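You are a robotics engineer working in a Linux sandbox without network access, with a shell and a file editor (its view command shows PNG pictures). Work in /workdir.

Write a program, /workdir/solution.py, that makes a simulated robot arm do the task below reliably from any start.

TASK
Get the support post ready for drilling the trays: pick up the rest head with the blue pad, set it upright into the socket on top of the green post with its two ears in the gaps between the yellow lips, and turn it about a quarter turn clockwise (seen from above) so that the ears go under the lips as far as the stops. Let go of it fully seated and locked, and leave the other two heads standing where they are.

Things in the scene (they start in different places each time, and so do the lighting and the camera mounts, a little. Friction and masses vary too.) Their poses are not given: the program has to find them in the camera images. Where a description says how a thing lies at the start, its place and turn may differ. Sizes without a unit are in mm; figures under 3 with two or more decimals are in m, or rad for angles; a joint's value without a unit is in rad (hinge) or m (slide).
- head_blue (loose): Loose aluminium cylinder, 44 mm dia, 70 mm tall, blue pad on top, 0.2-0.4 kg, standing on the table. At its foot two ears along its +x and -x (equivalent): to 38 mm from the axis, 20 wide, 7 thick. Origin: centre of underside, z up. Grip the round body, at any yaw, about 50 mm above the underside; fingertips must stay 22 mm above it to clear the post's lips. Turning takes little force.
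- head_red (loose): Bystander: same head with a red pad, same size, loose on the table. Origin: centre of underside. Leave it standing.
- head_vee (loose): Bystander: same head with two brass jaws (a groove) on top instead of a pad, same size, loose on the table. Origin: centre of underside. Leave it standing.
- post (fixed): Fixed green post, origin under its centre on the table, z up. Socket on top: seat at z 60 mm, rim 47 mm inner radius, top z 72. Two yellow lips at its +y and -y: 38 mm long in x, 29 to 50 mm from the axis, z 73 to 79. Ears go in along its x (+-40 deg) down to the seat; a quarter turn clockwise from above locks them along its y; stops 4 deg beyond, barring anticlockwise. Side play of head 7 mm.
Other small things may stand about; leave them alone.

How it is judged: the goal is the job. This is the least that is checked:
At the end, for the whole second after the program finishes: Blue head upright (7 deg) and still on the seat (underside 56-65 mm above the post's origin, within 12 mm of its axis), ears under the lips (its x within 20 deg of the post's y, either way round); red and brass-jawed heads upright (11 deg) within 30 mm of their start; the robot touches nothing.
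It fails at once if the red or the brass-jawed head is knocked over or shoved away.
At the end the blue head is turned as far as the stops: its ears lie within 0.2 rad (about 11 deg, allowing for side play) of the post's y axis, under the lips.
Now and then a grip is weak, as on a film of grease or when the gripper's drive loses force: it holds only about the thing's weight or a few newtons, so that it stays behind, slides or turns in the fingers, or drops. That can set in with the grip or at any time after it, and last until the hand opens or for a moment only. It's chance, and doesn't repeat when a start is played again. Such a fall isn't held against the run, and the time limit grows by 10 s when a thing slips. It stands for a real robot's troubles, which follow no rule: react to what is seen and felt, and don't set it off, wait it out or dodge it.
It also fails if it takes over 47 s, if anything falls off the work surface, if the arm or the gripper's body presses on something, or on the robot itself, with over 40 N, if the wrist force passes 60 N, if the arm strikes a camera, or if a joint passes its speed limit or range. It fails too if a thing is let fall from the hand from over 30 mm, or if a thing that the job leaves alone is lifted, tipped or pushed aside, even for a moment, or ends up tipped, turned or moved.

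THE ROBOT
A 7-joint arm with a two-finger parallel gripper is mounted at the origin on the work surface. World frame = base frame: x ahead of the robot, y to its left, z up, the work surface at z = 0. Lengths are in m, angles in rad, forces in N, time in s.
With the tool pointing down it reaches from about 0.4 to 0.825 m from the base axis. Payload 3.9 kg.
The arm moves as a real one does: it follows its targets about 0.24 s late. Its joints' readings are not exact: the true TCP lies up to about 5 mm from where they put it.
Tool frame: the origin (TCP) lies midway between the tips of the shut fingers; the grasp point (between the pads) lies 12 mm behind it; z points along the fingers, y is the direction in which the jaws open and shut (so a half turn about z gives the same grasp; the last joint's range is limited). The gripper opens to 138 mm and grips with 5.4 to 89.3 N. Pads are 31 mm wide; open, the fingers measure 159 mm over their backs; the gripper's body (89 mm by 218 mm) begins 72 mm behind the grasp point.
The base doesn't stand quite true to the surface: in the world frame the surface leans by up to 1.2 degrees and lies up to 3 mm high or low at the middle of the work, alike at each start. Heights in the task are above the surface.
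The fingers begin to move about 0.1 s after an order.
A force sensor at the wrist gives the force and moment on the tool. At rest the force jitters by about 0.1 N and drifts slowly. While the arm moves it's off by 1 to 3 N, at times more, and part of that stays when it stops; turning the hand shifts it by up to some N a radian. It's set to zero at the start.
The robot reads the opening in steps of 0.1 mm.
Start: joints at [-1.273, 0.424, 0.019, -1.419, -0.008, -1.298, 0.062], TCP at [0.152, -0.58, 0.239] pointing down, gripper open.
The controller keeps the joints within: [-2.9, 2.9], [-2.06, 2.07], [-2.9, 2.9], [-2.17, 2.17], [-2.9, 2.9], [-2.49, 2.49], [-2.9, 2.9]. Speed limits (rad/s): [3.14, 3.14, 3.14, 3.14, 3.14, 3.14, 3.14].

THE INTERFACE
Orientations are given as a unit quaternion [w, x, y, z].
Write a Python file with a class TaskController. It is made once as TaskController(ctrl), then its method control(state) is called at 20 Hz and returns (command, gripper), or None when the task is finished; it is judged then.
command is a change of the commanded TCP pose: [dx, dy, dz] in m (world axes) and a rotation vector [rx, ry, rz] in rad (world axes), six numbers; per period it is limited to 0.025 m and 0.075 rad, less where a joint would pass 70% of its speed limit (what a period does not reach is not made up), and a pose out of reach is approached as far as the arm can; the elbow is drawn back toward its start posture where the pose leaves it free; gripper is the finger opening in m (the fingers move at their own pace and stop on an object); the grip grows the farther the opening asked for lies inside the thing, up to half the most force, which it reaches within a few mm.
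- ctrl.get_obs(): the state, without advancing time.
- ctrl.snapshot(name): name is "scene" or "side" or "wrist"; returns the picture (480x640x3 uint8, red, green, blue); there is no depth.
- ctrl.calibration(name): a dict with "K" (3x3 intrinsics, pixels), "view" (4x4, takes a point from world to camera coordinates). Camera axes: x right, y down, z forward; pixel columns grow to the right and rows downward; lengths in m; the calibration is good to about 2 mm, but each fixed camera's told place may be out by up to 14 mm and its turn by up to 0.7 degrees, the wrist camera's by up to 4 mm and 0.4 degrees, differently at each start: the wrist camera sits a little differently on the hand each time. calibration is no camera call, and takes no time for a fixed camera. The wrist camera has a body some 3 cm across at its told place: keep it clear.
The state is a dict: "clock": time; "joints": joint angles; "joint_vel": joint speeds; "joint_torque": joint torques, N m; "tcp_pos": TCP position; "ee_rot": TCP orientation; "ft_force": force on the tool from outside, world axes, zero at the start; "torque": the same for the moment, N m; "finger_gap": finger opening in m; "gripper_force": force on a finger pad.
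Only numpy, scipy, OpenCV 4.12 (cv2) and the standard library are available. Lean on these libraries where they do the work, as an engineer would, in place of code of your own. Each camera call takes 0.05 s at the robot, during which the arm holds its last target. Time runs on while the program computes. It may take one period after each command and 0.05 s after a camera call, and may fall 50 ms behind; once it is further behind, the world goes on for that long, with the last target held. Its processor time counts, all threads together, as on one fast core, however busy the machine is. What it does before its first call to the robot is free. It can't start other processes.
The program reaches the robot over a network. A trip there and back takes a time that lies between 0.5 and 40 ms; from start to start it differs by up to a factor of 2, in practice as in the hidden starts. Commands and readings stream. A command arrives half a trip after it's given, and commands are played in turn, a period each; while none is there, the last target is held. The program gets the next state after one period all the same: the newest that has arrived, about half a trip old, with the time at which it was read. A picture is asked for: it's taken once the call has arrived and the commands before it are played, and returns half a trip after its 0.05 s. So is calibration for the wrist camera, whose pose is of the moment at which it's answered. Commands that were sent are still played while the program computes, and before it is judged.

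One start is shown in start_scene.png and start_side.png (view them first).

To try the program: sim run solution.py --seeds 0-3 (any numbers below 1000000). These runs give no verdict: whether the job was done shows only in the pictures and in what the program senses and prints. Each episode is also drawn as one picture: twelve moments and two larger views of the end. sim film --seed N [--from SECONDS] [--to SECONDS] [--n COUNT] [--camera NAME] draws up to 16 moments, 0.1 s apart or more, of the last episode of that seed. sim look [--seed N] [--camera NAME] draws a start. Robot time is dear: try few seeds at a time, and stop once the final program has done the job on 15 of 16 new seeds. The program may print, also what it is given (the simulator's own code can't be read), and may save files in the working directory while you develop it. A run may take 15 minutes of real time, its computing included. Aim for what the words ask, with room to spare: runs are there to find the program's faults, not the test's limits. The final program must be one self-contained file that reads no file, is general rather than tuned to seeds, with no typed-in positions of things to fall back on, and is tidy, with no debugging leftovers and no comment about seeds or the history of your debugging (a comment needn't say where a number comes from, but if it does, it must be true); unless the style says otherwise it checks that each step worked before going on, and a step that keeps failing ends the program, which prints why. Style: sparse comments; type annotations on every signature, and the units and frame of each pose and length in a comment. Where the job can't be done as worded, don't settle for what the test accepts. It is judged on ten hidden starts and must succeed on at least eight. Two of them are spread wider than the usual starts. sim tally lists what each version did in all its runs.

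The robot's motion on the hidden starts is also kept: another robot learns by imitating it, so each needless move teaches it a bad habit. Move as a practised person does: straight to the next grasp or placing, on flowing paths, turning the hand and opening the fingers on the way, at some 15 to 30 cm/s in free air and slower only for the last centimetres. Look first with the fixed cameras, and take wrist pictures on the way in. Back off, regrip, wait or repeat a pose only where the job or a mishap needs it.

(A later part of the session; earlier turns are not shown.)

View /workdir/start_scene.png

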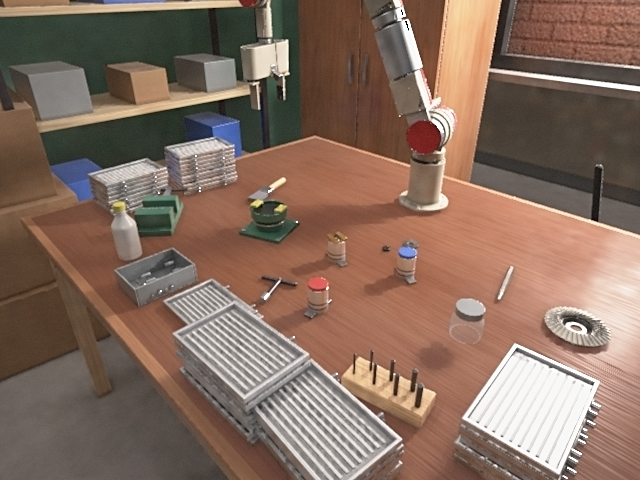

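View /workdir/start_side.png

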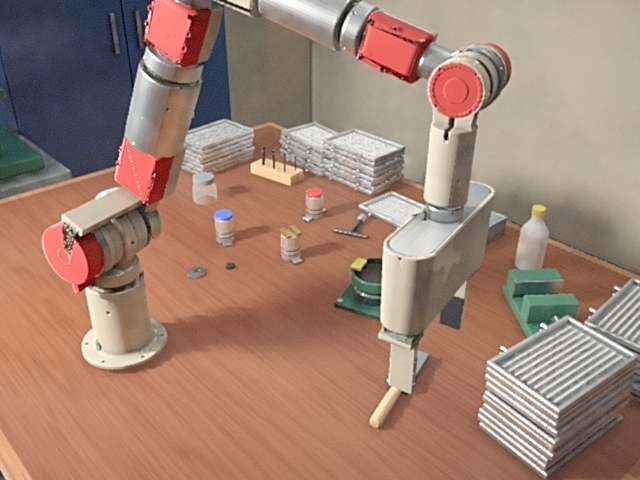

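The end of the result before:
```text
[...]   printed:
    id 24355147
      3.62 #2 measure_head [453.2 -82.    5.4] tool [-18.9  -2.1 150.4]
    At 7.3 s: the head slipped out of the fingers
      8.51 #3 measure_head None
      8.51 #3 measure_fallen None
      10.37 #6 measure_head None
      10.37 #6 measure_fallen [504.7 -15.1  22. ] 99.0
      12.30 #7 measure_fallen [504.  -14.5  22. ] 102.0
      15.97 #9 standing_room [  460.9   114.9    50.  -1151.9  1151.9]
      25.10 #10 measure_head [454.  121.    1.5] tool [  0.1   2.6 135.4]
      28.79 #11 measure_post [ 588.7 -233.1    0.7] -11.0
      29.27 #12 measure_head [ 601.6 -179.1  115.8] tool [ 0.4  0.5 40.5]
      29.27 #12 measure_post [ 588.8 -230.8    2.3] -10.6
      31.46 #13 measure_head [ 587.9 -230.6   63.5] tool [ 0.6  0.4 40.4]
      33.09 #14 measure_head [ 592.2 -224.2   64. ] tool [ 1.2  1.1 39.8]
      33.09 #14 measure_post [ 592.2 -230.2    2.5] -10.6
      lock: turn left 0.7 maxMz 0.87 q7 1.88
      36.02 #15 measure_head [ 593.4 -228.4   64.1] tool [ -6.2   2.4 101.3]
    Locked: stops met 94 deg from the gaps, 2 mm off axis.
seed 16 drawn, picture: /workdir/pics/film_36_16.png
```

```bash
cd /workdir && python -m pyflakes solution.py; wc -l solution.py; sim run solution.py --seeds 200-203
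```

```bash
cd /workdir && sed -n 1,560p solution.py
```

```bash
cd /workdir && sed -n 560,1100p solution.py
```

```text
1057 solution.py
seed 200: ran (15.22 s)
  peaks (forces smoothed over 0.04 s; joint_speed as a share of its limit): {'wrist_N': 22.67, 'joint_speed': 0.34}
  printed:
    Locked: stops met 95 deg from the gaps, 2 mm off axis.
seed 201: ran (15.42 s)
  peaks (forces smoothed over 0.04 s; joint_speed as a share of its limit): {'wrist_N': 18.08, 'joint_speed': 0.44}
  printed:
    Locked: stops met 94 deg from the gaps, 2 mm off axis.
seed 202: ran (25.31 s)
  peaks (forces smoothed over 0.04 s; joint_speed as a share of its limit): {'wrist_N': 23.16, 'joint_speed': 0.36}
  printed:
    At 6.6 s: the head slipped out of the fingers
    The head did not go down to the seat; aiming again.
    Locked: stops met 95 deg from the gaps, 1 mm off axis.
seed 203: ran (19.17 s)
  peaks (forces smoothed over 0.04 s; joint_speed as a share of its limit): {'wrist_N': 15.08, 'joint_speed': 0.34}
  printed:
    Locked: stops met 95 deg from the gaps, 5 mm off axis.
seed 200 drawn, picture: /workdir/pics/film_40_200.png
seed 201 drawn, picture: /workdir/pics/film_40_201.png
seed 202 drawn, picture: /workdir/pics/film_40_202.png
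seed 203 drawn, picture: /workdir/pics/film_40_203.png
4 run
```

```text
"""Lock the blue rest head into the bayonet socket of the green post.

Units are m, rad, s, N and N m; frames are the world frame unless a comment says otherwise.
A hand pose is [x, y, z, yaw, pitch]: the grasp point, the heading of the tool's x axis and
the turn about the jaw axis (0 with the fingers pointing down).
"""
from __future__ import annotations

from collections.abc import Callable, Generator
from dataclasses import dataclass, replace
from itertools import combinations, product
from typing import Any

import cv2
import numpy as np
from scipy.ndimage import binary_erosion, binary_opening, distance_transform_edt, gaussian_filter1d, map_coordinates
from scipy.optimize import least_squares
from scipy.spatial.transform import Rotation, Slerp

Array = np.ndarray
Steps = Generator[None, None, Any]
Colour = Callable[[Array], Array]

# Head, m, from the centre of its underside.
HEAD_RADIUS, HEAD_HEIGHT = 0.022, 0.070
PAD_RADIUS, PAD_THICKNESS = 0.0214, 0.004
PAD_LEVEL = 0.064  # where the blue patch centres when seen at a slant
EAR_REACH, EAR_HALF_WIDTH, EAR_TOP = 0.038, 0.010, 0.007
GRIP_HEIGHT = 0.050
# Post, m, from its origin.
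SEAT, LIP_BOTTOM, LIP_TOP = 0.060, 0.073, 0.079
LIP_INNER, LIP_OUTER, LIP_HALF_LENGTH = 0.029, 0.050, 0.019
LOCK_TURN = np.radians(94)
# Robot, m: the first commanded TCP (world) and the TCP's lead on the grasp point.
START_TCP = np.array([0.152, -0.58, 0.239])
TIP_LEAD = 0.012
OPEN, NARROW, SHUT = 0.074, 0.064, 0.030  # m, finger openings asked for
CLEAR, EMPTY = 0.048, 0.036  # m, finger gaps above and below which no head is held
TRAVEL_HEIGHT = 0.168  # m, grasp point: a held head clears the other heads and the lips
WRIST_RANGE = 2.5  # rad, hand yaw either side of the arm's heading
PICK_TILT, STAND_TILT = np.radians(15), np.radians(66)  # for taking a fallen head and standing it up
SPEED, TURN_SPEED = 0.27, 1.2  # m/s, rad/s
PERIOD, SHUTTER_DELAY = 0.05, 0.052  # s
RAMP = 0.7  # s, one period of the arm's sway, so that speeding up and slowing down excite it least
UP = np.array([0.0, 0.0, 1.0])


class Abort(Exception):
    """The job cannot go on."""


class Mishap(Exception):
    """A step went wrong; the head has to be found and taken afresh."""


def wrap(angle: Any, period: float = 2 * np.pi) -> Any:
    return (angle + period / 2) % period - period / 2


def heading(vector: Array) -> float:
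    return float(np.arctan2(vector[1], vector[0]))


def about_z(yaw: float) -> Array:
    c, s = np.cos(yaw), np.sin(yaw)
    return np.array([[c, -s, 0.0], [s, c, 0.0], [0.0, 0.0, 1.0]])


def box(xs: Any, ys: Any, zs: Any) -> Array:
    return np.array(list(product(xs, ys, zs)))


def ring(count: int) -> Array:
    angles = np.linspace(0, 2 * np.pi, count, endpoint=False)
    return np.c_[np.cos(angles), np.sin(angles), np.zeros(count)]


def transform(matrix: Array, points: Array) -> Array:
    return points @ matrix[:3, :3].T + matrix[:3, 3]


def rigid(rotation: Rotation, position: Array) -> Array:
    matrix = np.eye(4)
    matrix[:3, :3], matrix[:3, 3] = rotation.as_matrix(), position
    return matrix


def tool_frame(state: dict) -> Array:
    """Tool (origin at the TCP) to world, m."""
    return rigid(Rotation.from_quat(state["ee_rot"], scalar_first=True), state["tcp_pos"])


def hand_rotation(pose: Array) -> Rotation:
    return Rotation.from_euler("ZYX", [pose[3], pose[4], np.pi])


@dataclass
class Placement:
    """A thing's origin (m, world) and the heading of its x axis (rad)."""

    origin: Array
    yaw: float

    def place(self, points: Array) -> Array:
        return points @ about_z(self.yaw).T + self.origin


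# ---------------------------------------------------------------- vision


def blue(rgb: Array) -> Array:
    return rgb[..., 2] - np.maximum(rgb[..., 0], rgb[..., 1])


def green(rgb: Array) -> Array:
    return rgb[..., 1] - np.maximum(rgb[..., 0], 0.9 * rgb[..., 2])


def yellow(rgb: Array) -> Array:
    r, g, b = rgb[..., 0], rgb[..., 1], rgb[..., 2]
    return 1.5 * np.minimum(r, g) - 0.5 * np.maximum(r, g) - b - np.maximum(g - r, 0)


def bright_yellow(rgb: Array) -> Array:
    return yellow(rgb) + rgb[..., :2].min(axis=-1)


def grey(rgb: Array) -> Array:
    return (rgb.min(axis=-1) + 25) / (rgb.max(axis=-1) + 25)


def silver(rgb: Array) -> Array:
    return 2 * rgb.min(axis=-1) - rgb.max(axis=-1)


@dataclass
class View:
    """A picture, with camera-to-world and tool-to-world transforms (m) of its moment."""

    image: Array
    intrinsics: Array
    camera: Array
    tool: Array
    finger_gap: float  # m
    horizon: int  # the pixel row from which the gripper's body fills the picture

    def project(self, points: Array) -> Array:
        rays = (points - self.camera[:3, 3]) @ self.camera[:3, :3] @ self.intrinsics.T
        return rays[..., :2] / np.maximum(rays[..., 2:], 1e-3)

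    def ray(self, pixel: Any) -> Array:
        """World direction through a pixel, per metre of camera depth."""
        return self.camera[:3, :3] @ np.linalg.solve(self.intrinsics, [*pixel, 1.0])

    def on_level(self, pixel: Any, height: float) -> Array:
        ray = self.ray(pixel)
        return self.camera[:3, 3] + ray * (height - self.camera[2, 3]) / min(ray[2], -1e-6)

    def pixel_size(self, point: Array) -> float:
        """Metres per pixel at a world point."""
        return float((point - self.camera[:3, 3]) @ self.camera[:3, 2] / self.intrinsics[0, 0])

    def sample(self, colour: Colour, points: Array) -> Array:
        where = np.moveaxis(self.project(points)[..., ::-1], -1, 0)
        channels = [map_coordinates(self.image[..., i], where, float, order=1) for i in range(3)]
        return colour(np.stack(channels, axis=-1))

    def mask(self, colour: Colour, share: float) -> Array:
        """Pixels whose colour score passes a share of their brightness."""
        planes = np.stack(cv2.split(self.image)).astype(np.float32)
        return (colour(np.moveaxis(planes, 0, -1)) > share * (planes.max(axis=0) + 25)).astype(np.uint8)

    def uncovered(self, solids: list[Array]) -> Array:
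        """Mask of the pixels above the horizon that none of the convex solids covers."""
        clear = np.zeros(self.image.shape[:2], np.uint8)
        clear[1 : self.horizon - 3, 1:-1] = 1
        for solid in solids:
            cv2.fillConvexPoly(clear, cv2.convexHull(self.project(solid).round().astype(np.int32)), 0)
        return clear

    def visible(self, points: Array, solids: list[Array]) -> Array:
        clear = self.uncovered(solids)
        pixels = np.clip(self.project(points).round(), 0, np.array(clear.shape[::-1]) - 1).astype(int)
        return clear[pixels[..., 1], pixels[..., 0]] > 0

    def hand_solids(self) -> list[Array]:
        """The fingers and their carriers; figures in the tool frame, m."""
        half = self.finger_gap / 2
        parts = []
        for side in (1, -1):
            parts.append(box((-0.014, 0.014), (side * (half - 0.001), side * (half + 0.012)), (-0.08, 0.0)))
            parts.append(box((-0.014, 0.014), (side * half, side * (half + 0.04)), (-0.075,)))
        return [transform(self.tool, part) for part in parts]


def find_horizon(image: Array) -> int:
    """The row of the long straight edge that the gripper's body draws low in a wrist picture."""
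    first, last = int(0.6 * len(image)), int(0.82 * len(image))
    change = np.abs(image[first + 2 : last + 2].astype(int) - image[first - 2 : last - 2]).sum(axis=-1)
    return first + int(np.median(change, axis=1).argmax())


def body_solid(origin: Array, margin: float = 0.0015) -> Array:
    rim = ring(24) * (HEAD_RADIUS + margin) + origin
    return np.vstack([rim + UP * EAR_TOP, rim + UP * HEAD_HEIGHT])


def head_solids(head: Placement) -> list[Array]:
    reach, width = EAR_REACH + 0.003, EAR_HALF_WIDTH + 0.004
    return [body_solid(head.origin), head.place(box((-reach, reach), (-width, width), (0, EAR_TOP)))]


def lip_solids(post: Placement) -> list[Array]:
    length = LIP_HALF_LENGTH + 0.001
    return [post.place(box((-length, length), (s * LIP_INNER, s * LIP_OUTER), (LIP_BOTTOM, LIP_TOP))) for s in (1, -1)]


def fit_outline(
    view: View,
    colour: Colour,
    points: Array,
    normals: Array,
    guess: Placement,
    spread: Array,
    solids: list[Array],
) -> tuple[Placement, float]:
    """Fit a coloured outline (object frame, m, outward normals) to the picture's edges.

    spread is the doubt in the guess's x, y, z (m) and yaw (rad) and in how far blur swells the
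    shape (m). Also returns the share of the outline that was matched.
    """

    def moved(change: Array) -> Placement:
        return Placement(guess.origin + change[:3] * spread[:3], guess.yaw + change[3] * spread[3])

    change, matched = np.zeros(5), 0.0
    for reach in (0.008, 0.004, 0.0025):
        offsets = np.arange(-reach, reach + 1e-6, 0.0005)
        lines = moved(change).place(points[:, None] + normals[:, None] * offsets[:, None])
        drop = -gaussian_filter1d(view.sample(colour, lines), 1.5, axis=1, order=1, mode="nearest")
        clear = binary_erosion(view.visible(lines, solids), np.ones((1, 3)), border_value=1)
        peak = drop.max(axis=1) * clear[np.arange(len(points)), drop.argmax(axis=1)]
        good = peak > max(0.25 * np.percentile(peak, 90), 1.0)
        if good.sum() < 8:
            return guess, 0.0
        weights = np.maximum(drop[good] - 0.6 * peak[good, None], 0)
        edges = view.project(np.einsum("nk,nkd->nd", weights / weights.sum(axis=1, keepdims=True), lines[good]))
        along = np.cross(UP, normals[good]) * 0.001
        ahead, here = view.project(moved(change).place(np.stack([points[good] + along, points[good]])))
        tangents = ahead - here
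        across = tangents[:, ::-1] * [1, -1] / np.linalg.norm(tangents, axis=1, keepdims=True)

        def residuals(trial: Array) -> Array:
            outline = moved(trial).place(points[good] + normals[good] * trial[4] * spread[4])
            return np.r_[((view.project(outline) - edges) * across).sum(axis=1), trial]

        result = least_squares(residuals, change, loss="soft_l1", f_scale=0.7, xtol=1e-3, ftol=1e-3, max_nfev=15)
        change = result.x
        matched = float((np.abs(result.fun[:-5]) < 1.5).sum() / len(points))
    return moved(change), matched


def spot_pads(view: View, height: float) -> list[tuple[float, Array]]:
    """Blue patches of about the pad's size within reach: their contrast and place at a height."""
    _, _, stats, centres = cv2.connectedComponentsWithStats(view.mask(blue, 0.04))
    found = []
    for (_, _, width, tall, area), centre in zip(stats[1:], centres[1:]):
        if area < 15:
            continue
        point = view.on_level(centre, height)
        size = max(width, tall) * view.pixel_size(point)
        if 0.28 < np.hypot(*point[:2]) < 0.87 and point[0] > 0.15 and 0.022 < size < 0.075:
            inner, outer = (view.sample(blue, point + ring(16) * radius) for radius in (0.008, 0.045))
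            found.append((2 * inner.mean() - np.percentile(outer, 75), point))
    return found


def spot_head(views: list[View]) -> Placement | None:
    """The upright blue head, roughly, from the patches that the fixed cameras agree on."""
    patches = [(view, *patch) for view in views for patch in spot_pads(view, PAD_LEVEL)]
    groups = [[patch] for patch in patches]
    groups += [[a, b] for a, b in combinations(patches, 2) if a[0] is not b[0] and np.linalg.norm(a[2] - b[2]) < 0.09]
    if not groups:
        return None
    best = max(groups, key=lambda group: sum(score for _, score, _ in group))
    origins = [np.r_[point[:2], 0.0] for _, _, point in best]
    contrast = sum(ear_contrast(view, origin, []) for (view, _, _), origin in zip(best, origins))
    return Placement(np.mean(origins, axis=0), float(EAR_YAWS[contrast.argmax()]))


def measure_head(view: View) -> Array | None:
    """Origin (m, world) of the upright blue head, from the round pad in a wrist picture."""
    origin = fit_pad(view, 0.12, 0.68)
    return fit_pad(view, 0.05, 0.9) if origin is None else origin  # glare pales the blue


def fit_pad(view: View, share: float, needed: float) -> Array | None:
    """share as in View.mask; needed is how much of the visible rim has to match."""
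    pad, clear = view.mask(blue, share), view.uncovered([])
    inside = cv2.distanceTransform(pad | (1 - clear), cv2.DIST_L2, 5)
    _, radius, _, centre = cv2.minMaxLoc(inside, pad & clear)
    if radius < 16:
        return None
    top = view.camera[:3, 3] + view.ray(centre) * view.intrinsics[0, 0] * PAD_RADIUS / radius
    normals = ring(48)
    outline = normals * PAD_RADIUS + UP * HEAD_HEIGHT
    outline[normals @ (view.camera[:3, 3] - top) > HEAD_RADIUS, 2] -= PAD_THICKNESS / 2
    guess = Placement(top - UP * HEAD_HEIGHT, 0.0)
    head, matched = fit_outline(view, blue, outline, normals, guess, np.array([0.02, 0.02, 0.05, 0.0, 0.0]), [])
    seen = view.visible(head.place(outline), []).mean()
    return head.origin if matched > max(needed * seen, 0.45) else None


EAR_YAWS = np.radians(np.arange(-90, 90, 2.0))


def ear_contrast(view: View, origin: Array, solids: list[Array]) -> Array:
    """For each of EAR_YAWS, how much more silvery the ears would be than what flanks them."""
    radii = np.outer((1, -1), np.linspace(HEAD_RADIUS + 0.002, EAR_REACH - 0.002, 6)).ravel()
    sides = np.array([-8, -5, -2, 2, 5, 8, -16, -14, -12, 12, 14, 16]) * 0.001
    pattern = box(radii, sides, (EAR_TOP,))
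    points = origin + np.stack([pattern @ about_z(yaw).T for yaw in EAR_YAWS])
    values = view.sample(silver, points)
    seen = view.visible(points, solids + [body_solid(origin)])
    on_ear = np.abs(pattern[:, 1]) < EAR_HALF_WIDTH
    counts = [(seen & part).sum(axis=1) for part in (on_ear, ~on_ear)]
    means = [(values * (seen & part)).sum(axis=1) / np.maximum(n, 1) for part, n in zip((on_ear, ~on_ear), counts)]
    return (means[0] - means[1]) * np.minimum(np.minimum(*counts) / 20, 1)


def measure_ears(view: View, origin: Array, solids: list[Array]) -> float | None:
    """Heading of the ears (rad, up to a half turn), if they can be made out in a wrist picture."""
    contrast = ear_contrast(view, origin, solids + view.hand_solids())
    return float(EAR_YAWS[contrast.argmax()]) if contrast.max() > 20 else None


def spot_post(view: View) -> Placement | None:
    """Find two yellow patches, the lips' distance apart, with green all round them."""
    for share in (0.12, 0.06):
        # Colour bleeds into the dark socket, so only the brightest of the yellow counts.
        level = view.image[..., 0] * view.mask(yellow, share)
        mask = level > 0.65 * cv2.dilate(level, np.ones((9, 9), np.uint8))
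        _, _, stats, centres = cv2.connectedComponentsWithStats(mask.astype(np.uint8))
        lips = []
        for area, centre in zip(stats[1:, cv2.CC_STAT_AREA], centres[1:]):
            if area >= 15:
                point = view.on_level(centre, LIP_TOP)
                if np.hypot(*point[:2]) < 0.9 and 1.5e-4 < area * view.pixel_size(point) ** 2 < 1.6e-3:
                    lips.append(point)
        found = []
        for a, b in combinations(lips, 2):
            if abs(np.linalg.norm(a - b) - LIP_INNER - LIP_OUTER) < 0.016:
                post = Placement(np.r_[(a + b)[:2] / 2, 0.0], wrap(heading(a - b) + np.pi / 2, np.pi))
                around = post.place(np.vstack([ring(24) * 0.052 + UP * z for z in (0.01, 0.06)]))
                *both, seat = view.sample(bright_yellow, np.array([a, b, post.origin + UP * LIP_BOTTOM]))
                if seat < 0.6 * min(both) and np.mean(view.sample(green, around) > 3) > 0.2:
                    found.append((min(both) - seat, post))
        if found:
            return max(found, key=lambda item: item[0])[1]
    return None


def refine_by_post(view: View, post: Placement, rough: Array) -> Array:
    """A better place for the head near rough, with the measured post as the fixed camera's landmark."""
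    seen = spot_post(view)
    if seen is None or np.linalg.norm(seen.origin - post.origin) > 0.08:
        return rough
    intrinsics = view.intrinsics.copy()
    intrinsics[:2, 2] += view.project(seen.origin + UP * LIP_TOP) - view.project(post.origin + UP * LIP_TOP)
    pad = best_pad(replace(view, intrinsics=intrinsics), PAD_LEVEL)
    return pad * [1, 1, 0] if pad is not None and np.linalg.norm((pad - rough)[:2]) < 0.06 else rough


def measure_post(view: View, guess: Placement, spread: Array, solids: list[Array]) -> Placement | None:
    """Fit the lips' top edges in a wrist picture; spread as in fit_outline."""
    xs = np.linspace(-LIP_HALF_LENGTH + 0.003, LIP_HALF_LENGTH - 0.003, 10)
    ys = np.linspace(LIP_INNER + 0.003, LIP_OUTER - 0.003, 6)
    edges = [(x, y, 0, n) for x in xs for y, n in ((LIP_INNER, -1), (LIP_OUTER, 1))]
    edges += [(n * LIP_HALF_LENGTH, y, n, 0) for y in ys for n in (1, -1)]
    both = np.vstack([edges, np.negative(edges)])
    points, normals = np.insert(both[:, :2], 2, LIP_TOP, axis=1), np.insert(both[:, 2:], 2, 0, axis=1)
    post, matched = fit_outline(view, bright_yellow, points, normals, guess, spread, solids + view.hand_solids())
    return post if matched > 0.25 else None


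def best_pad(view: View, height: float) -> Array | None:
    pads = spot_pads(view, height)
    return max(pads, key=lambda pad: pad[0])[1] if pads else None


def measure_fallen(view: View, post: Placement | None) -> Placement | None:
    """The head lying on the table or on the post: the pad's centre and the heading from foot to pad."""
    level, metal, scale = LIP_TOP + 0.018, silver, 300
    pad = best_pad(view, level + HEAD_RADIUS / 2)
    if pad is None or post is None or np.linalg.norm((pad - post.origin)[:2]) > 0.06:
        level, metal, scale = HEAD_RADIUS, grey, 1
        pad = best_pad(view, level + HEAD_RADIUS / 2)
    if pad is None:
        return None

    def skin(lengths: Any, degrees: Any) -> Array:
        x, angle = np.array(list(product(lengths, np.radians(degrees)))).T
        return np.c_[x, HEAD_RADIUS * np.sin(angle), HEAD_RADIUS * np.cos(angle)]

    lengths = np.linspace(-0.062, -0.014, 6)
    band, body = skin((-0.003,), range(-75, 76, 15)), skin(lengths, (-45, -20, 20, 45))
    beside = np.vstack([box(lengths[1:], (-0.029, -0.025, 0.025, 0.029), (0,)), box((-0.078,), (-0.01, 0, 0.01), (0,))])
    best = Placement(np.r_[pad[:2], level], 0.0)
    for pace, turns in ((0.005, np.arange(0, 360, 15)), (0.0015, np.arange(-12, 13, 3))):
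        shifts = np.arange(-3, 4) * pace
        origins = best.origin + box(shifts, shifts, (0,))
        yaws = best.yaw + np.radians(turns)

        def mean(colour: Colour, points: Array) -> Array:
            turned = np.stack([points @ about_z(yaw).T for yaw in yaws])
            return view.sample(colour, turned[:, None] + origins[:, None]).mean(axis=-1)

        score = (mean(metal, body) - mean(metal, beside)) / scale + np.clip(mean(blue, band) / 300, -0.1, 0.3)
        i, j = np.unravel_index(score.argmax(), score.shape)
        best = Placement(origins[j], float(yaws[i]))
    return best if score.max() > 0.2 else None


def seen_free(views: list[View], points: Array) -> Array:
    """Points against a background of bare table in some picture cannot be inside anything."""
    free = np.zeros(points.shape[:-1], bool)
    for view in views:
        hsv = cv2.cvtColor(cv2.blur(view.image, (3, 3)), cv2.COLOR_RGB2HSV_FULL).astype(float)
        probes = box(np.arange(0.25, 0.7, 0.02), np.arange(-0.5, 0.4, 0.02), (0,))
        u, v = view.project(probes[view.visible(probes, view.hand_solids())]).round().astype(int).T
        if len(u) < 30:
            continue
        hue, saturation, _ = np.median(hsv[v, u], axis=0)
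        other = (np.abs(wrap(hsv[..., 0] - hue, 256)) > 5) | (np.abs(hsv[..., 1] / saturation - 0.95) > 0.35)
        other = cv2.morphologyEx(other.astype(np.uint8), cv2.MORPH_OPEN, np.ones((3, 3), np.uint8))
        room = cv2.distanceTransform(1 - other, cv2.DIST_L2, 3)
        clearance = map_coordinates(room, np.moveaxis(view.project(points)[..., ::-1], -1, 0), order=0)
        depth = (points - view.camera[:3, 3]) @ view.camera[:3, 2]
        free |= clearance * depth / view.intrinsics[0, 0] > 0.004 + 0.014 * np.abs(depth)
    return free


def standing_room(views: list[View], vacated: list[Array], near: Array, pitch: float) -> Array | None:
    """A nearby hand pose at which the tilted hand can stand the head on bare table.

    vacated lists the places where the pictures show the head itself.
    """
    cell, extent = 0.008, 0.9
    steps = np.arange(-extent, extent, cell)
    cells = np.stack(np.meshgrid(steps, steps, (0.0, 0.045, HEAD_HEIGHT - 0.004, 0.085), indexing="ij"), axis=-1)
    free = seen_free(views, cells)
    for place in vacated:
        free |= np.linalg.norm(cells[..., :2] - place[:2], axis=-1) < EAR_REACH
    flat = binary_opening(~free[..., 0], np.ones((2, 2)))
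    tall = binary_opening(~free[..., 1:], np.ones((3, 3, 1))).any(axis=-1)

    def clearance(taken: Array, points: Array) -> Array:
        room = distance_transform_edt(~taken, sampling=cell)
        return map_coordinates(room, np.moveaxis(points[..., :2] + extent, -1, 0) / cell, order=1)

    poses = []
    leans = np.radians(np.outer((1, -1), range(40, 111, 10))).ravel()  # from the arm's heading
    for azimuth, radius, lean in product(np.radians(range(-85, 51, 3)), np.arange(0.45, 0.63, 0.025), leans):
        twist = wrap(lean + (np.pi if pitch < 0 else 0.0))
        wrist = np.hypot(radius + 0.35 * np.cos(lean), 0.35 * np.sin(lean))  # m from the base axis
        if -1.9 < twist < 2.2 and 0.6 < wrist < 0.84:
            poses.append([radius * np.cos(azimuth), radius * np.sin(azimuth), GRIP_HEIGHT, azimuth + twist, pitch])
    poses = np.array(poses)
    lower = (np.sign(pitch) * 0.045,)
    underside = np.vstack([  # tool axes, m from the grasp point
        box(lower, np.linspace(-0.11, 0.11, 9), np.linspace(-0.07, -0.19, 5)),
        box(lower, (-0.03, 0, 0.03), (-0.22, -0.25)),
    ])
    turns = Rotation.from_euler("ZYX", np.c_[poses[:, 3:], np.full(len(poses), np.pi)]).as_matrix()
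    hand = poses[:, None, :3] + underside @ turns.transpose(0, 2, 1)
    spare = np.min([
        clearance(flat, poses) - EAR_REACH,
        clearance(tall, poses) - 0.06,
        clearance(tall, hand).min(axis=1),
    ], axis=0)
    travel = np.linalg.norm(poses[:, :2] - near[:2], axis=1) + 0.1 * np.abs(poses[:, 3] - near[3])
    cost = travel - 20 * np.minimum(spare, 0.03)
    return poses[np.argmin(np.where(spare > 0.005, cost, np.inf))] if spare.max() > 0.005 else None


# ---------------------------------------------------------------- motion


@dataclass
class Stroke:
    """A smooth change of the hand pose. Strokes overlap in time and add up to a flowing path."""

    start: float
    duration: float
    change: Array
    bow: Array  # sideways offset at mid-stroke

    def offset(self, now: float) -> Array:
        ramp = min(RAMP, self.duration - 0.15)
        cruise = self.duration - ramp
        times = np.maximum([now - self.start, now - self.start - cruise], 0)
        speeding, slowing = np.where(times < ramp, times**2 / (2 * ramp), times - ramp / 2)
        done = (speeding - slowing) / cruise
        return self.change * done + self.bow * 4 * done * (1 - done)


class Arm:
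    """Streams the hand's path to the robot and keeps its readings and pictures."""

    def __init__(self, ctrl: Any) -> None:
        self.ctrl = ctrl
        self.calibration = {name: ctrl.calibration(name) for name in ("scene", "side", "wrist")}
        self.state = ctrl.get_obs()
        self.history = [self.state]
        self.views: list[View] = []
        tool = tool_frame(self.state)
        self.mount = np.linalg.inv(self.calibration["wrist"]["view"] @ tool)  # camera to tool, m
        self.base = np.r_[START_TCP + UP * TIP_LEAD, heading(tool[:3, 0]), 0.0]
        self.sent = self.base.copy()
        self.strokes: list[Stroke] = []
        self.now = self.state["clock"]
        self.opening = OPEN
        self.horizons: list[int] = []  # pixel rows

    def read(self, state: dict) -> None:
        self.state = state
        if state["clock"] > self.history[-1]["clock"]:
            self.history = self.history[-9:] + [state]
        if not self.strokes:
            self.now = state["clock"] - PERIOD

    def command(self) -> tuple[Array, float]:
        self.now += np.clip(self.state["clock"] - self.now, PERIOD, 1.8 * PERIOD)
        step = self.base + sum(stroke.offset(self.now) for stroke in self.strokes) - self.sent
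        step /= max(1.0, np.linalg.norm(step[:3]) / 0.0235, np.linalg.norm(step[3:]) / 0.073)
        before, after = hand_rotation(self.sent), hand_rotation(self.sent + step)
        self.sent = self.sent + step
        if self.time_left() <= 0:
            self.base, self.strokes = self.goal, []
        shift = step[:3] + TIP_LEAD * (after.apply(UP) - before.apply(UP))
        return np.r_[shift, (after * before.inv()).as_rotvec()], self.opening

    @property
    def goal(self) -> Array:
        return self.base + sum(stroke.change for stroke in self.strokes)

    @property
    def pose(self) -> Array:
        """The measured hand pose."""
        tool = tool_frame(self.state)
        yaw = self.sent[3] + wrap(heading(tool[:3, 1]) + np.pi / 2 - self.sent[3])
        return np.r_[tool[:3, 3] - TIP_LEAD * tool[:3, 2], yaw, np.arcsin(-tool[2, 0])]

    def time_left(self) -> float:
        return max((stroke.start + stroke.duration - self.now for stroke in self.strokes), default=0.0)

    def off_goal(self, count: int = 1) -> float:
        """The hand's greatest horizontal distance from its goal over the last readings, m."""
        tcp = self.goal[:3] + TIP_LEAD * hand_rotation(self.goal).apply(UP)
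        return max(float(np.linalg.norm((state["tcp_pos"] - tcp)[:2])) for state in self.history[-count:])
```

```text
        return max(float(np.linalg.norm((state["tcp_pos"] - tcp)[:2])) for state in self.history[-count:])

    def load(self, count: int = 1) -> Array:
        """Force and moment on the tool, averaged over the last readings."""
        return np.mean([np.r_[state["ft_force"], state["torque"]] for state in self.history[-count:]], axis=0)

    def go(
        self,
        xy: Array | None = None,
        z: float | None = None,
        yaw: float | None = None,
        pitch: float | None = None,
        at_least: float = 0.0,
        radius: float = 0.47,
    ) -> None:
        """Add a stroke, lasting at_least (s), that takes the goal to the given values.

        A long one bows outward to pass the robot's base at no less than radius (m).
        """
        old, new = self.goal, self.goal
        for index, value in ((slice(0, 2), xy), (2, z), (3, yaw), (4, pitch)):
            if value is not None:
                new[index] = value
        change, bow = new - old, np.zeros(5)
        if np.linalg.norm(change[:2]) > 0.3:
            middle = (old + new)[:2] / 2
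            bow[:2] = middle * max(radius / np.linalg.norm(middle) - 1, 0)
        length = np.hypot(np.linalg.norm(change[:3]), 2.8 * np.linalg.norm(bow))
        cruise = max(length / SPEED, np.hypot(change[3], 1.6 * change[4]) / TURN_SPEED, 0.15)
        self.strokes.append(Stroke(self.now, max(cruise + RAMP, at_least), change, bow))

    def halt(self) -> None:
        self.base, self.strokes = self.sent.copy(), []

    def can_see(self, points: Array) -> bool:
        """Whether the wrist camera has a clear view of all the points just now."""
        tool, intrinsics = tool_frame(self.state), self.calibration["wrist"]["K"]
        view = View(np.empty((480, 640)), intrinsics, tool @ self.mount, tool, self.state["finger_gap"], 330)
        return bool(view.visible(points, view.hand_solids()).all())

    def look(self, name: str) -> View:
        image = self.ctrl.snapshot(name)
        self.read(self.ctrl.get_obs())
        calibration = self.calibration[name]
        if name == "wrist":
            times = [state["clock"] for state in self.history]
            moment = max(times[-1] - SHUTTER_DELAY, times[0])
            turns = Rotation.from_quat([state["ee_rot"] for state in self.history], scalar_first=True)
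            places = np.transpose([state["tcp_pos"] for state in self.history])
            tool = rigid(Slerp(times, turns)(moment), np.array([np.interp(moment, times, axis) for axis in places]))
            self.horizons.append(find_horizon(image))
            camera, horizon = tool @ self.mount, int(np.median(self.horizons))
        else:
            camera, tool, horizon = np.linalg.inv(calibration["view"]), tool_frame(self.state), len(image)
        self.views.append(View(image, calibration["K"], camera, tool, self.state["finger_gap"], horizon))
        return self.views[-1]

    def glance(self) -> Steps:
        """A wrist picture on the move: half its delay is made up before, the rest after."""
        if self.strokes:
            self.now += 0.7 * PERIOD
            yield
        return self.look("wrist")


# ---------------------------------------------------------------- the job


def hand_yaw(wanted: float, near: float, place: Array, spare: float = 0.0) -> float:
    """Of the yaws equal to wanted up to half turns, the one closest to near that the wrist can
    reach at a place, with some clockwise turn to spare."""
    twist = wrap(wanted - heading(place), np.pi) + np.pi * np.array([-1, 0, 1])
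    excess = np.maximum(np.maximum(twist, spare - twist) - WRIST_RANGE, 0)
    options = heading(place) + twist
    return float(options[np.argmin(np.abs(options - near) + 100 * excess)])


class TaskController:
    def __init__(self, ctrl: Any) -> None:
        self.arm = Arm(ctrl)
        self.post: Placement | None = None
        self.post_measured = False
        self.scene: View | None = None
        self.next_look = 0.0  # s
        self.held = np.zeros(3)  # the head's origin in the tool frame, m
        self.ear_angle = 0.0  # the ears' heading less the hand's, rad
        self.free_load = np.zeros(6)  # wrist force and moment with nothing touched
        self.gripped_at: list[Array] = []  # hand poses, m and rad
        self.steps = self.job()

    def control(self, state: dict) -> tuple[Array, float] | None:
        self.arm.read(state)
        try:
            next(self.steps)
        except StopIteration:
            return None
        except Abort as reason:
            print(f"Giving up: {reason}")
            return None
        return self.arm.command()

    def job(self) -> Steps:
        for attempt in range(5):
            try:
                head = (yield from self.recover()) if attempt else self.survey()
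                yield from self.pick(head)
                if not self.in_socket(transform(tool_frame(self.arm.state), self.held)):
                    yield from self.carry()
                    yield from self.seat()
                turned = yield from self.lock()
                offset = yield from self.withdraw()
                print(f"Locked: stops met {np.degrees(turned):.0f} deg from the gaps, {offset * 1e3:.0f} mm off axis.")
                return
            except Mishap as mishap:
                print(f"At {self.arm.state['clock']:.1f} s: {mishap}")
        self.arm.halt()
        raise Abort("too many mishaps")

    # ---- checks

    def until(self, done: Callable[[], bool], timeout: float, holding: bool = False) -> Steps:
        deadline = self.arm.state["clock"] + timeout
        while not done() and self.arm.state["clock"] < deadline:
            yield
            if holding:
                self.check_hold()
        return done()

    def pause(self, duration: float) -> Steps:
        yield from self.until(lambda: False, duration)

    def check_hold(self) -> None:
        if self.arm.state["finger_gap"] < EMPTY:
            raise Mishap("the head slipped out of the fingers")
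        if np.linalg.norm(self.push()[:3]) > 35:
            raise Mishap("the head caught on something")

    def push(self) -> Array:
        return self.arm.load() - self.free_load

    def in_socket(self, origin: Array) -> bool:
        if self.post is None:
            return False
        offset = origin - self.post.origin
        return bool(np.linalg.norm(offset[:2]) < 0.018 and abs(offset[2] - SEAT) < 0.009)

    def supported(self, origin: Array) -> bool:
        """Whether a head with this origin (m, world) would stand on the table or on the post."""
        if self.post is not None and np.linalg.norm((origin - self.post.origin)[:2]) < 0.06:
            return bool(SEAT - 0.012 < origin[2] - self.post.origin[2] < LIP_TOP + 0.012)
        return bool(abs(origin[2]) < 0.022)

    def turn_left(self, ears: float) -> float:
        """Clockwise turn (rad) that ears with this heading still have to make to the stops."""
        return LOCK_TURN - np.pi / 4 - wrap(self.post.yaw - np.pi / 4 - ears, np.pi)

    # ---- looking

    def survey(self) -> Placement:
        """Rough places of the blue head and the post, from the fixed cameras."""
        views = [self.arm.look(name) for name in ("scene", "side")]
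        self.scene = views[0]
        self.post = self.post or spot_post(views[0]) or spot_post(views[1])
        head = spot_head(views)
        if head is None:
            raise Abort("no blue head in sight")
        return head

    def sight_post(self, view: View) -> None:
        """Measure the post from a wrist picture that shows both lips."""
        guess = spot_post(view)
        post = guess and measure_post(view, guess, np.array([0.01, 0.01, 0.004, 0.2, 0.001]), [])
        if post:
            self.post, self.post_measured = post, True

    def watch_for_post(self) -> Steps:
        """Measure the post in passing if that is still to do; returns whether it was done now."""
        arm = self.arm
        if self.post is None or self.post_measured or arm.now < self.next_look:
            return False
        lips = self.post.origin + UP * LIP_TOP
        if np.linalg.norm((lips - arm.pose[:3])[:2]) < 0.2 and arm.can_see(lips + ring(12) * 0.06):
            self.sight_post((yield from arm.glance()))
            self.next_look = arm.now + 0.3
        return self.post_measured

    def sight_head(self, view: View, yaw: float, plausible: Callable[[Array], bool]) -> Placement | None:
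        """The upright head in a wrist picture; yaw stands in if the ears cannot be made out."""
        origin = measure_head(view)
        if origin is None or not plausible(origin):
            return None
        seated = self.in_socket(origin)
        ears = measure_ears(view, origin, lip_solids(self.post) if seated else [])
        return Placement(origin, yaw if ears is None else ears)

    def check_held(self, view: View) -> Placement:
        """Update how the head sits in the fingers; returns where it is in the picture."""
        yaw = heading(view.tool[:3, 0])
        expected = Placement(transform(view.tool, self.held), yaw + self.ear_angle)
        head = self.sight_head(view, expected.yaw, lambda at: np.linalg.norm(at - expected.origin) < 0.035) or expected
        if abs(head.origin[2] - expected.origin[2]) < 0.005:  # no slide; the fingers blur the pad's size
            top = view.on_level(view.project(head.origin + UP * HEAD_HEIGHT), expected.origin[2] + HEAD_HEIGHT)
            head.origin = top - UP * HEAD_HEIGHT
        self.held, self.ear_angle = transform(np.linalg.inv(view.tool), head.origin), wrap(head.yaw - yaw, np.pi)
        return head

    # ---- picking

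    def entry_yaw(self, ear_angle: float, near: float) -> float:
        return hand_yaw(self.post.yaw - ear_angle, near, self.post.origin, LOCK_TURN + 0.2)

    def grasp_yaw(self, head: Placement) -> float:
        """The hand yaw that takes least turning and keeps an ear in the wrist camera's view."""
        azimuth, present = heading(head.origin), self.arm.goal[3]
        if self.in_socket(head.origin):
            return max(present, azimuth - WRIST_RANGE + self.turn_left(head.yaw) + 0.3)
        options = []
        for skew, half_turns in product(np.radians(range(-30, 31, 10)), (-1, 0, 1)):
            twist = wrap(head.yaw - azimuth, np.pi) + skew + half_turns * np.pi
            yaw = azimuth + twist
            onward = abs(self.entry_yaw(-skew, yaw) - yaw) if self.post else 0.0
            if abs(twist) < WRIST_RANGE:
                options.append(((abs(yaw - present) + abs(twist) + abs(skew)) / 2 + onward, yaw))
        return min(options)[1]

    def approach(self, head: Placement) -> Steps:
        """Bring the open hand over the head, measuring post and head on the way."""
        arm = self.arm
        way = head.origin[:2] - arm.goal[:2]
        distance = np.linalg.norm(way)
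        if distance < 0.15:
            arm.go(head.origin[:2], max(head.origin[2] + HEAD_HEIGHT + 0.035, arm.goal[2]), self.grasp_yaw(head), 0.0)
            yield from self.until(lambda: arm.time_left() < 0.35, 5.0)
            return
        # The path passes just inside the post, and aims a little short since doubling back sets the arm swaying.
        radius = np.clip(np.linalg.norm(self.post.origin[:2]) - 0.06, 0.44, 0.6) if self.post else 0.5
        short = way / distance * 0.004
        arm.go(head.origin[:2] - short, TRAVEL_HEIGHT, self.grasp_yaw(head), 0.0, radius=radius)
        while arm.time_left() > 0.35:
            yield
            if (yield from self.watch_for_post()):
                better = refine_by_post(self.scene, self.post, head.origin)
                arm.go(better[:2] - short, at_least=arm.time_left())

    def pick(self, rough: Placement) -> Steps:
        arm = self.arm
        arm.opening = OPEN
        yield from self.approach(rough)
        # The fingertips stay above the head until it has been measured from close by.
        above = rough.origin[2] + HEAD_HEIGHT + 0.035
        arm.go(z=above, at_least=1.0)
        yield from self.until(lambda: arm.off_goal() < 0.035, 1.5)
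        for _ in range(3):
            head = self.sight_head((yield from arm.glance()), rough.yaw, self.supported)
            if head:
                break
            yield from self.pause(0.2)
        else:
            raise Mishap("the head is not standing where it was expected")
        self.ear_angle = wrap(head.yaw - arm.goal[3], np.pi)
        if np.linalg.norm(head.origin[:2] - arm.goal[:2]) > 0.002:
            arm.go(head.origin[:2])
        yield from self.until(lambda: arm.off_goal(2) < 0.011, 1.5)
        yield from self.descend(head.origin[2] + GRIP_HEIGHT, 0.2 if head.origin[2] < 0.02 else 0.06)
        yield from self.close()
        self.held = transform(np.linalg.inv(tool_frame(arm.state)), head.origin) * [1, 0, 1]

    def descend(self, height: float, speed: float) -> Steps:
        """Lower the open fingers round the head, to a hand height (m) at a speed (m/s)."""
        arm = self.arm
        arm.go(z=height, at_least=RAMP + (arm.goal[2] - height) / speed)
        self.free_load = arm.load(4)
        yield from self.until(lambda: arm.pose[2] < height + 0.003 or self.push()[2] > 8, 4.0)
        if self.push()[2] > 8:
            arm.halt()
            arm.base[2] = arm.pose[2] + 0.002
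            if arm.pose[2] > height + 0.01:
                raise Mishap("the fingers met something on the way down")

    def close(self) -> Steps:
        arm = self.arm
        arm.opening = SHUT
        closed = yield from self.until(
            lambda: arm.state["gripper_force"] > 0.5 and arm.state["finger_gap"] < CLEAR, 1.0, holding=True
        )
        if not closed:
            raise Mishap("the fingers did not close on the head")
        self.gripped_at.append(arm.pose)

    # ---- placing

    def hand_over(self, point: Array, yaw: float) -> Array:
        """The grasp point that puts the held head's origin at a point (both m, world)."""
        return point - hand_rotation(np.r_[point, yaw, 0.0]).apply(self.held + UP * TIP_LEAD)

    def lift(self) -> Steps:
        """Rise until the way may bend."""
        self.arm.go(z=max(TRAVEL_HEIGHT, self.arm.goal[2] + 0.045))
        yield from self.until(lambda: self.arm.time_left() < 0.5, 2.0, holding=True)

    def carry(self) -> Steps:
        arm = self.arm
        self.post = self.post or spot_post(arm.look("side")) or spot_post(arm.look("scene"))
        if self.post is None:
            raise Abort("no post in sight")
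        yield from self.lift()
        yaw = self.entry_yaw(self.ear_angle, arm.goal[3])
        arm.go(self.hand_over(self.post.origin, yaw)[:2], yaw=yaw)
        while arm.time_left() > 0.1:
            yield
            self.check_hold()
            yield from self.watch_for_post()
        if not self.post_measured:
            arm.go(z=TRAVEL_HEIGHT + 0.08)  # high enough to see both lips past the head
            yield from self.until(lambda: not arm.strokes, 3.0, holding=True)
            self.sight_post(arm.look("wrist"))
            if not self.post_measured:
                raise Abort("the post's lips cannot be made out")

    def sight_both(self) -> Steps:
        """Measure head and post in one wrist picture, so that the camera's errors cancel."""
        view = yield from self.arm.glance()
        solids = head_solids(self.check_held(view))
        self.post = measure_post(view, self.post, np.array([0.004, 0.004, 0.001, 0.03, 0.0005]), solids) or self.post

    def aim(self) -> Steps:
        """Steer the head to just above the lips, its ears in line with the gaps."""
        arm = self.arm
        yield from self.sight_both()
        yaw = arm.goal[3]
        if abs(wrap(self.post.yaw - self.ear_angle - yaw, np.pi)) > 0.15:
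            yaw = self.entry_yaw(self.ear_angle, yaw)
        over = self.hand_over(self.post.origin + UP * (LIP_TOP + 0.006), yaw)
        arm.go(over[:2], over[2], yaw)

    def set_down(self, level: float) -> Steps:
        """Lower the held head until it rests on something; level is the hand height expected, m."""
        arm = self.arm
        self.free_load = arm.load(6)
        while self.push()[2] < 4.5 and arm.pose[2] > level - 0.008 and arm.goal[2] > level - 0.02:
            arm.base[2] -= PERIOD * (0.035 if arm.goal[2] > level + 0.002 else 0.013)
            yield
            self.check_hold()
        arm.halt()
        arm.base[2] = arm.pose[2] + 0.0015
        yield

    def seat(self) -> Steps:
        arm = self.arm
        for _ in range(3):
            yield from self.aim()
            yield from self.until(lambda: arm.time_left() < 0.2, 4.0, holding=True)
            yield from self.until(lambda: arm.off_goal(4) < 0.004, 1.5, holding=True)
            yield from self.set_down(self.hand_over(self.post.origin + UP * SEAT, arm.goal[3])[2])
            if self.in_socket(self.check_held(arm.look("wrist")).origin):
                return
            print("The head did not go down to the seat; aiming again.")
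            arm.go(z=self.hand_over(self.post.origin + UP * (LIP_TOP + 0.035), arm.goal[3])[2])
            yield from self.until(lambda: not arm.strokes, 2.0, holding=True)
        raise Abort("the head will not go into the socket")

    def centre(self) -> Steps:
        """Bring the turning head back toward the socket's axis."""
        arm = self.arm
        yield from self.sight_both()
        offset = (self.post.origin - transform(arm.views[-1].tool, self.held))[:2]
        if 0.002 < np.linalg.norm(offset) < 0.015:
            arm.go(arm.goal[:2] + offset)

    def lock(self) -> Steps:
        """Turn the seated head clockwise until the stops are felt; returns the ears' angle from the gaps, rad."""
        arm = self.arm
        stop = arm.goal[3] - self.turn_left(arm.goal[3] + self.ear_angle)
        if arm.goal[3] - stop > 0.3:
            about_head = (about_z(arm.goal[3]) - about_z(stop))[:2, 0] * self.held[0]
            arm.go(arm.goal[:2] + about_head, yaw=stop + 0.14)
        felt, centred, creep_from = False, not arm.strokes, arm.now + arm.time_left() - 0.2
        while not felt and arm.goal[3] > stop - 0.25:
            if arm.now > creep_from:
                arm.base[3] -= 0.16 * PERIOD
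            if not centred and arm.pose[3] < stop + 0.6:
                yield from self.centre()
                centred = True
            force = self.push()[:2]
            arm.base[:2] += PERIOD * 0.001 * (force - np.clip(force, -6, 6))
            yield
            self.check_hold()
            # An off-centre head meets one stop early; a firmer turn centres it. Limits in N m.
            felt = self.push()[5] > (0.25 if arm.pose[3] < stop + 0.1 else 0.6)
        short = arm.pose[3] - stop
        # Let the wrist unwind, or it would spring round as the fingers open.
        arm.halt()
        arm.base[3] = arm.pose[3] + 0.02
        yield from self.pause(0.1)
        yield from self.until(lambda: self.push()[5] < 0.3, 1.0)
        if not felt:
            raise Mishap("the stops were not felt, so the head has turned in the fingers")
        if short > 0.6:
            raise Mishap("the head jammed before the stops")
        return LOCK_TURN - short

    def let_go(self, height: float) -> Steps:
        """Open the fingers and start to rise to a height, m."""
        if self.arm.opening == SHUT:
            self.arm.opening = OPEN
        yield from self.until(lambda: self.arm.state["finger_gap"] > CLEAR, 1.0)
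        self.arm.go(z=height)

    def withdraw(self) -> Steps:
        """Let go, rise and check the head from above; returns its distance from the post's axis, m."""
        arm = self.arm
        yield from self.let_go(arm.goal[2] + 0.07)
        yield from self.until(lambda: arm.pose[2] > arm.goal[2] - 0.015, 2.0)
        origin = measure_head(arm.look("wrist"))
        if origin is None or not self.in_socket(origin):
            raise Mishap("the head is not on the seat")
        return float(np.linalg.norm((origin - self.post.origin)[:2]))

    # ---- mishaps

    def recover(self) -> Steps:
        """Let go, find the head again and, if it has fallen over, stand it up."""
        arm = self.arm
        if arm.strokes:
            arm.halt()
        over_post = self.post is not None and np.linalg.norm((self.post.origin - arm.pose[:3])[:2]) < 0.1
        if np.linalg.norm(self.push()[:3]) > 20:
            arm.base[:3] = arm.pose[:3] + 0.004 * self.push()[:3] / np.linalg.norm(self.push()[:3])
        yield from self.let_go(max(arm.goal[2], TRAVEL_HEIGHT if over_post else 0.135))
        if abs(arm.goal[4]) > PICK_TILT + 0.01:
            yield from self.until(lambda: arm.time_left() < 0.4, 2.0)
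            yield from self.straighten()
        yield from self.until(lambda: not arm.strokes, 2.0)
        for _ in range(3):
            view = arm.look("wrist")
            # Ears that cannot be seen in the socket are already at least this far under the lips.
            head = self.sight_head(view, self.post.yaw - np.radians(65) if self.post else 0.0, self.supported)
            if head:
                return head
            fallen = measure_fallen(view, self.post)
            if fallen:
                yield from self.take_fallen(fallen)
                return (yield from self.stand_up())
            place = best_pad(view, GRIP_HEIGHT)
            if place is None:
                place = self.survey().origin
            arm.go(place[:2], TRAVEL_HEIGHT + 0.03, hand_yaw(arm.goal[3], heading(place), place), 0.0)
            yield from self.until(lambda: not arm.strokes and arm.off_goal() < 0.01, 6.0)
        raise Abort("the head is neither standing nor lying where it can be gripped")

    def straighten(self) -> Steps:
        self.arm.go(pitch=0.0)
        yield from self.until(lambda: self.arm.time_left() < RAMP, 4.0)

    def hover_over_fallen(self, head: Placement, height: float, near: float) -> Steps:
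        """Come to a height (m) over the lying head's grip, jaws across it, the hand leaning toward the pad."""
        arm = self.arm
        grip = head.place(np.array([GRIP_HEIGHT - HEAD_HEIGHT, 0.0, 0.0]))
        yaw = hand_yaw(head.yaw, near, grip)
        arm.go(grip[:2], height, yaw, PICK_TILT * np.sign(np.cos(yaw - head.yaw)))
        yield from self.until(lambda: arm.time_left() < 0.1 and arm.off_goal(3) < 0.006, 6.0)

    def take_fallen(self, rough: Placement) -> Steps:
        arm = self.arm
        arm.opening = NARROW
        azimuth = heading(rough.origin)
        near = np.clip(arm.goal[3], azimuth - 0.3, azimuth + 0.3)
        yield from self.hover_over_fallen(rough, rough.origin[2] + 0.11, near)
        head = measure_fallen(arm.look("wrist"), self.post)
        if head is None:
            raise Mishap("lost sight of the fallen head")
        yield from self.hover_over_fallen(head, max(head.origin[2] + 0.055, 0.105), arm.goal[3])
        yield from self.descend(head.origin[2] + 0.002, 0.045)
        yield from self.close()

    def stand_up(self) -> Steps:
        """Tilt the gripped head nearly upright, set it on bare table and let it settle on its foot."""
        arm = self.arm
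        pitch = -np.sign(arm.goal[4]) * STAND_TILT
        for name in ("scene", "side"):
            arm.look(name)
        spot = standing_room(arm.views[-12:], self.gripped_at, arm.goal, pitch)
        if spot is None:
            raise Abort("no room to stand the fallen head up")
        ears = spot[3] + np.pi / 2
        yield from self.lift()
        # The hand turns first and tilts after: together they would pass the wrist's singularity.
        arm.go(spot[:2], yaw=spot[3], pitch=0.0, radius=0.53)
        yield from self.until(lambda: arm.time_left() < RAMP, 7.0, holding=True)
        arm.go(pitch=pitch)
        yield from self.until(lambda: arm.time_left() < 0.3, 4.0, holding=True)
        arm.go(z=spot[2] + 0.02)
        yield from self.until(lambda: arm.time_left() < 0.1, 2.0, holding=True)
        yield from self.set_down(spot[2] - 0.002)
        yield from self.let_go(TRAVEL_HEIGHT - 0.02)
        yield from self.until(lambda: arm.time_left() < 0.6, 2.0)
        yield from self.straighten()
        return Placement(np.r_[spot[:2], 0.0], ears)
```

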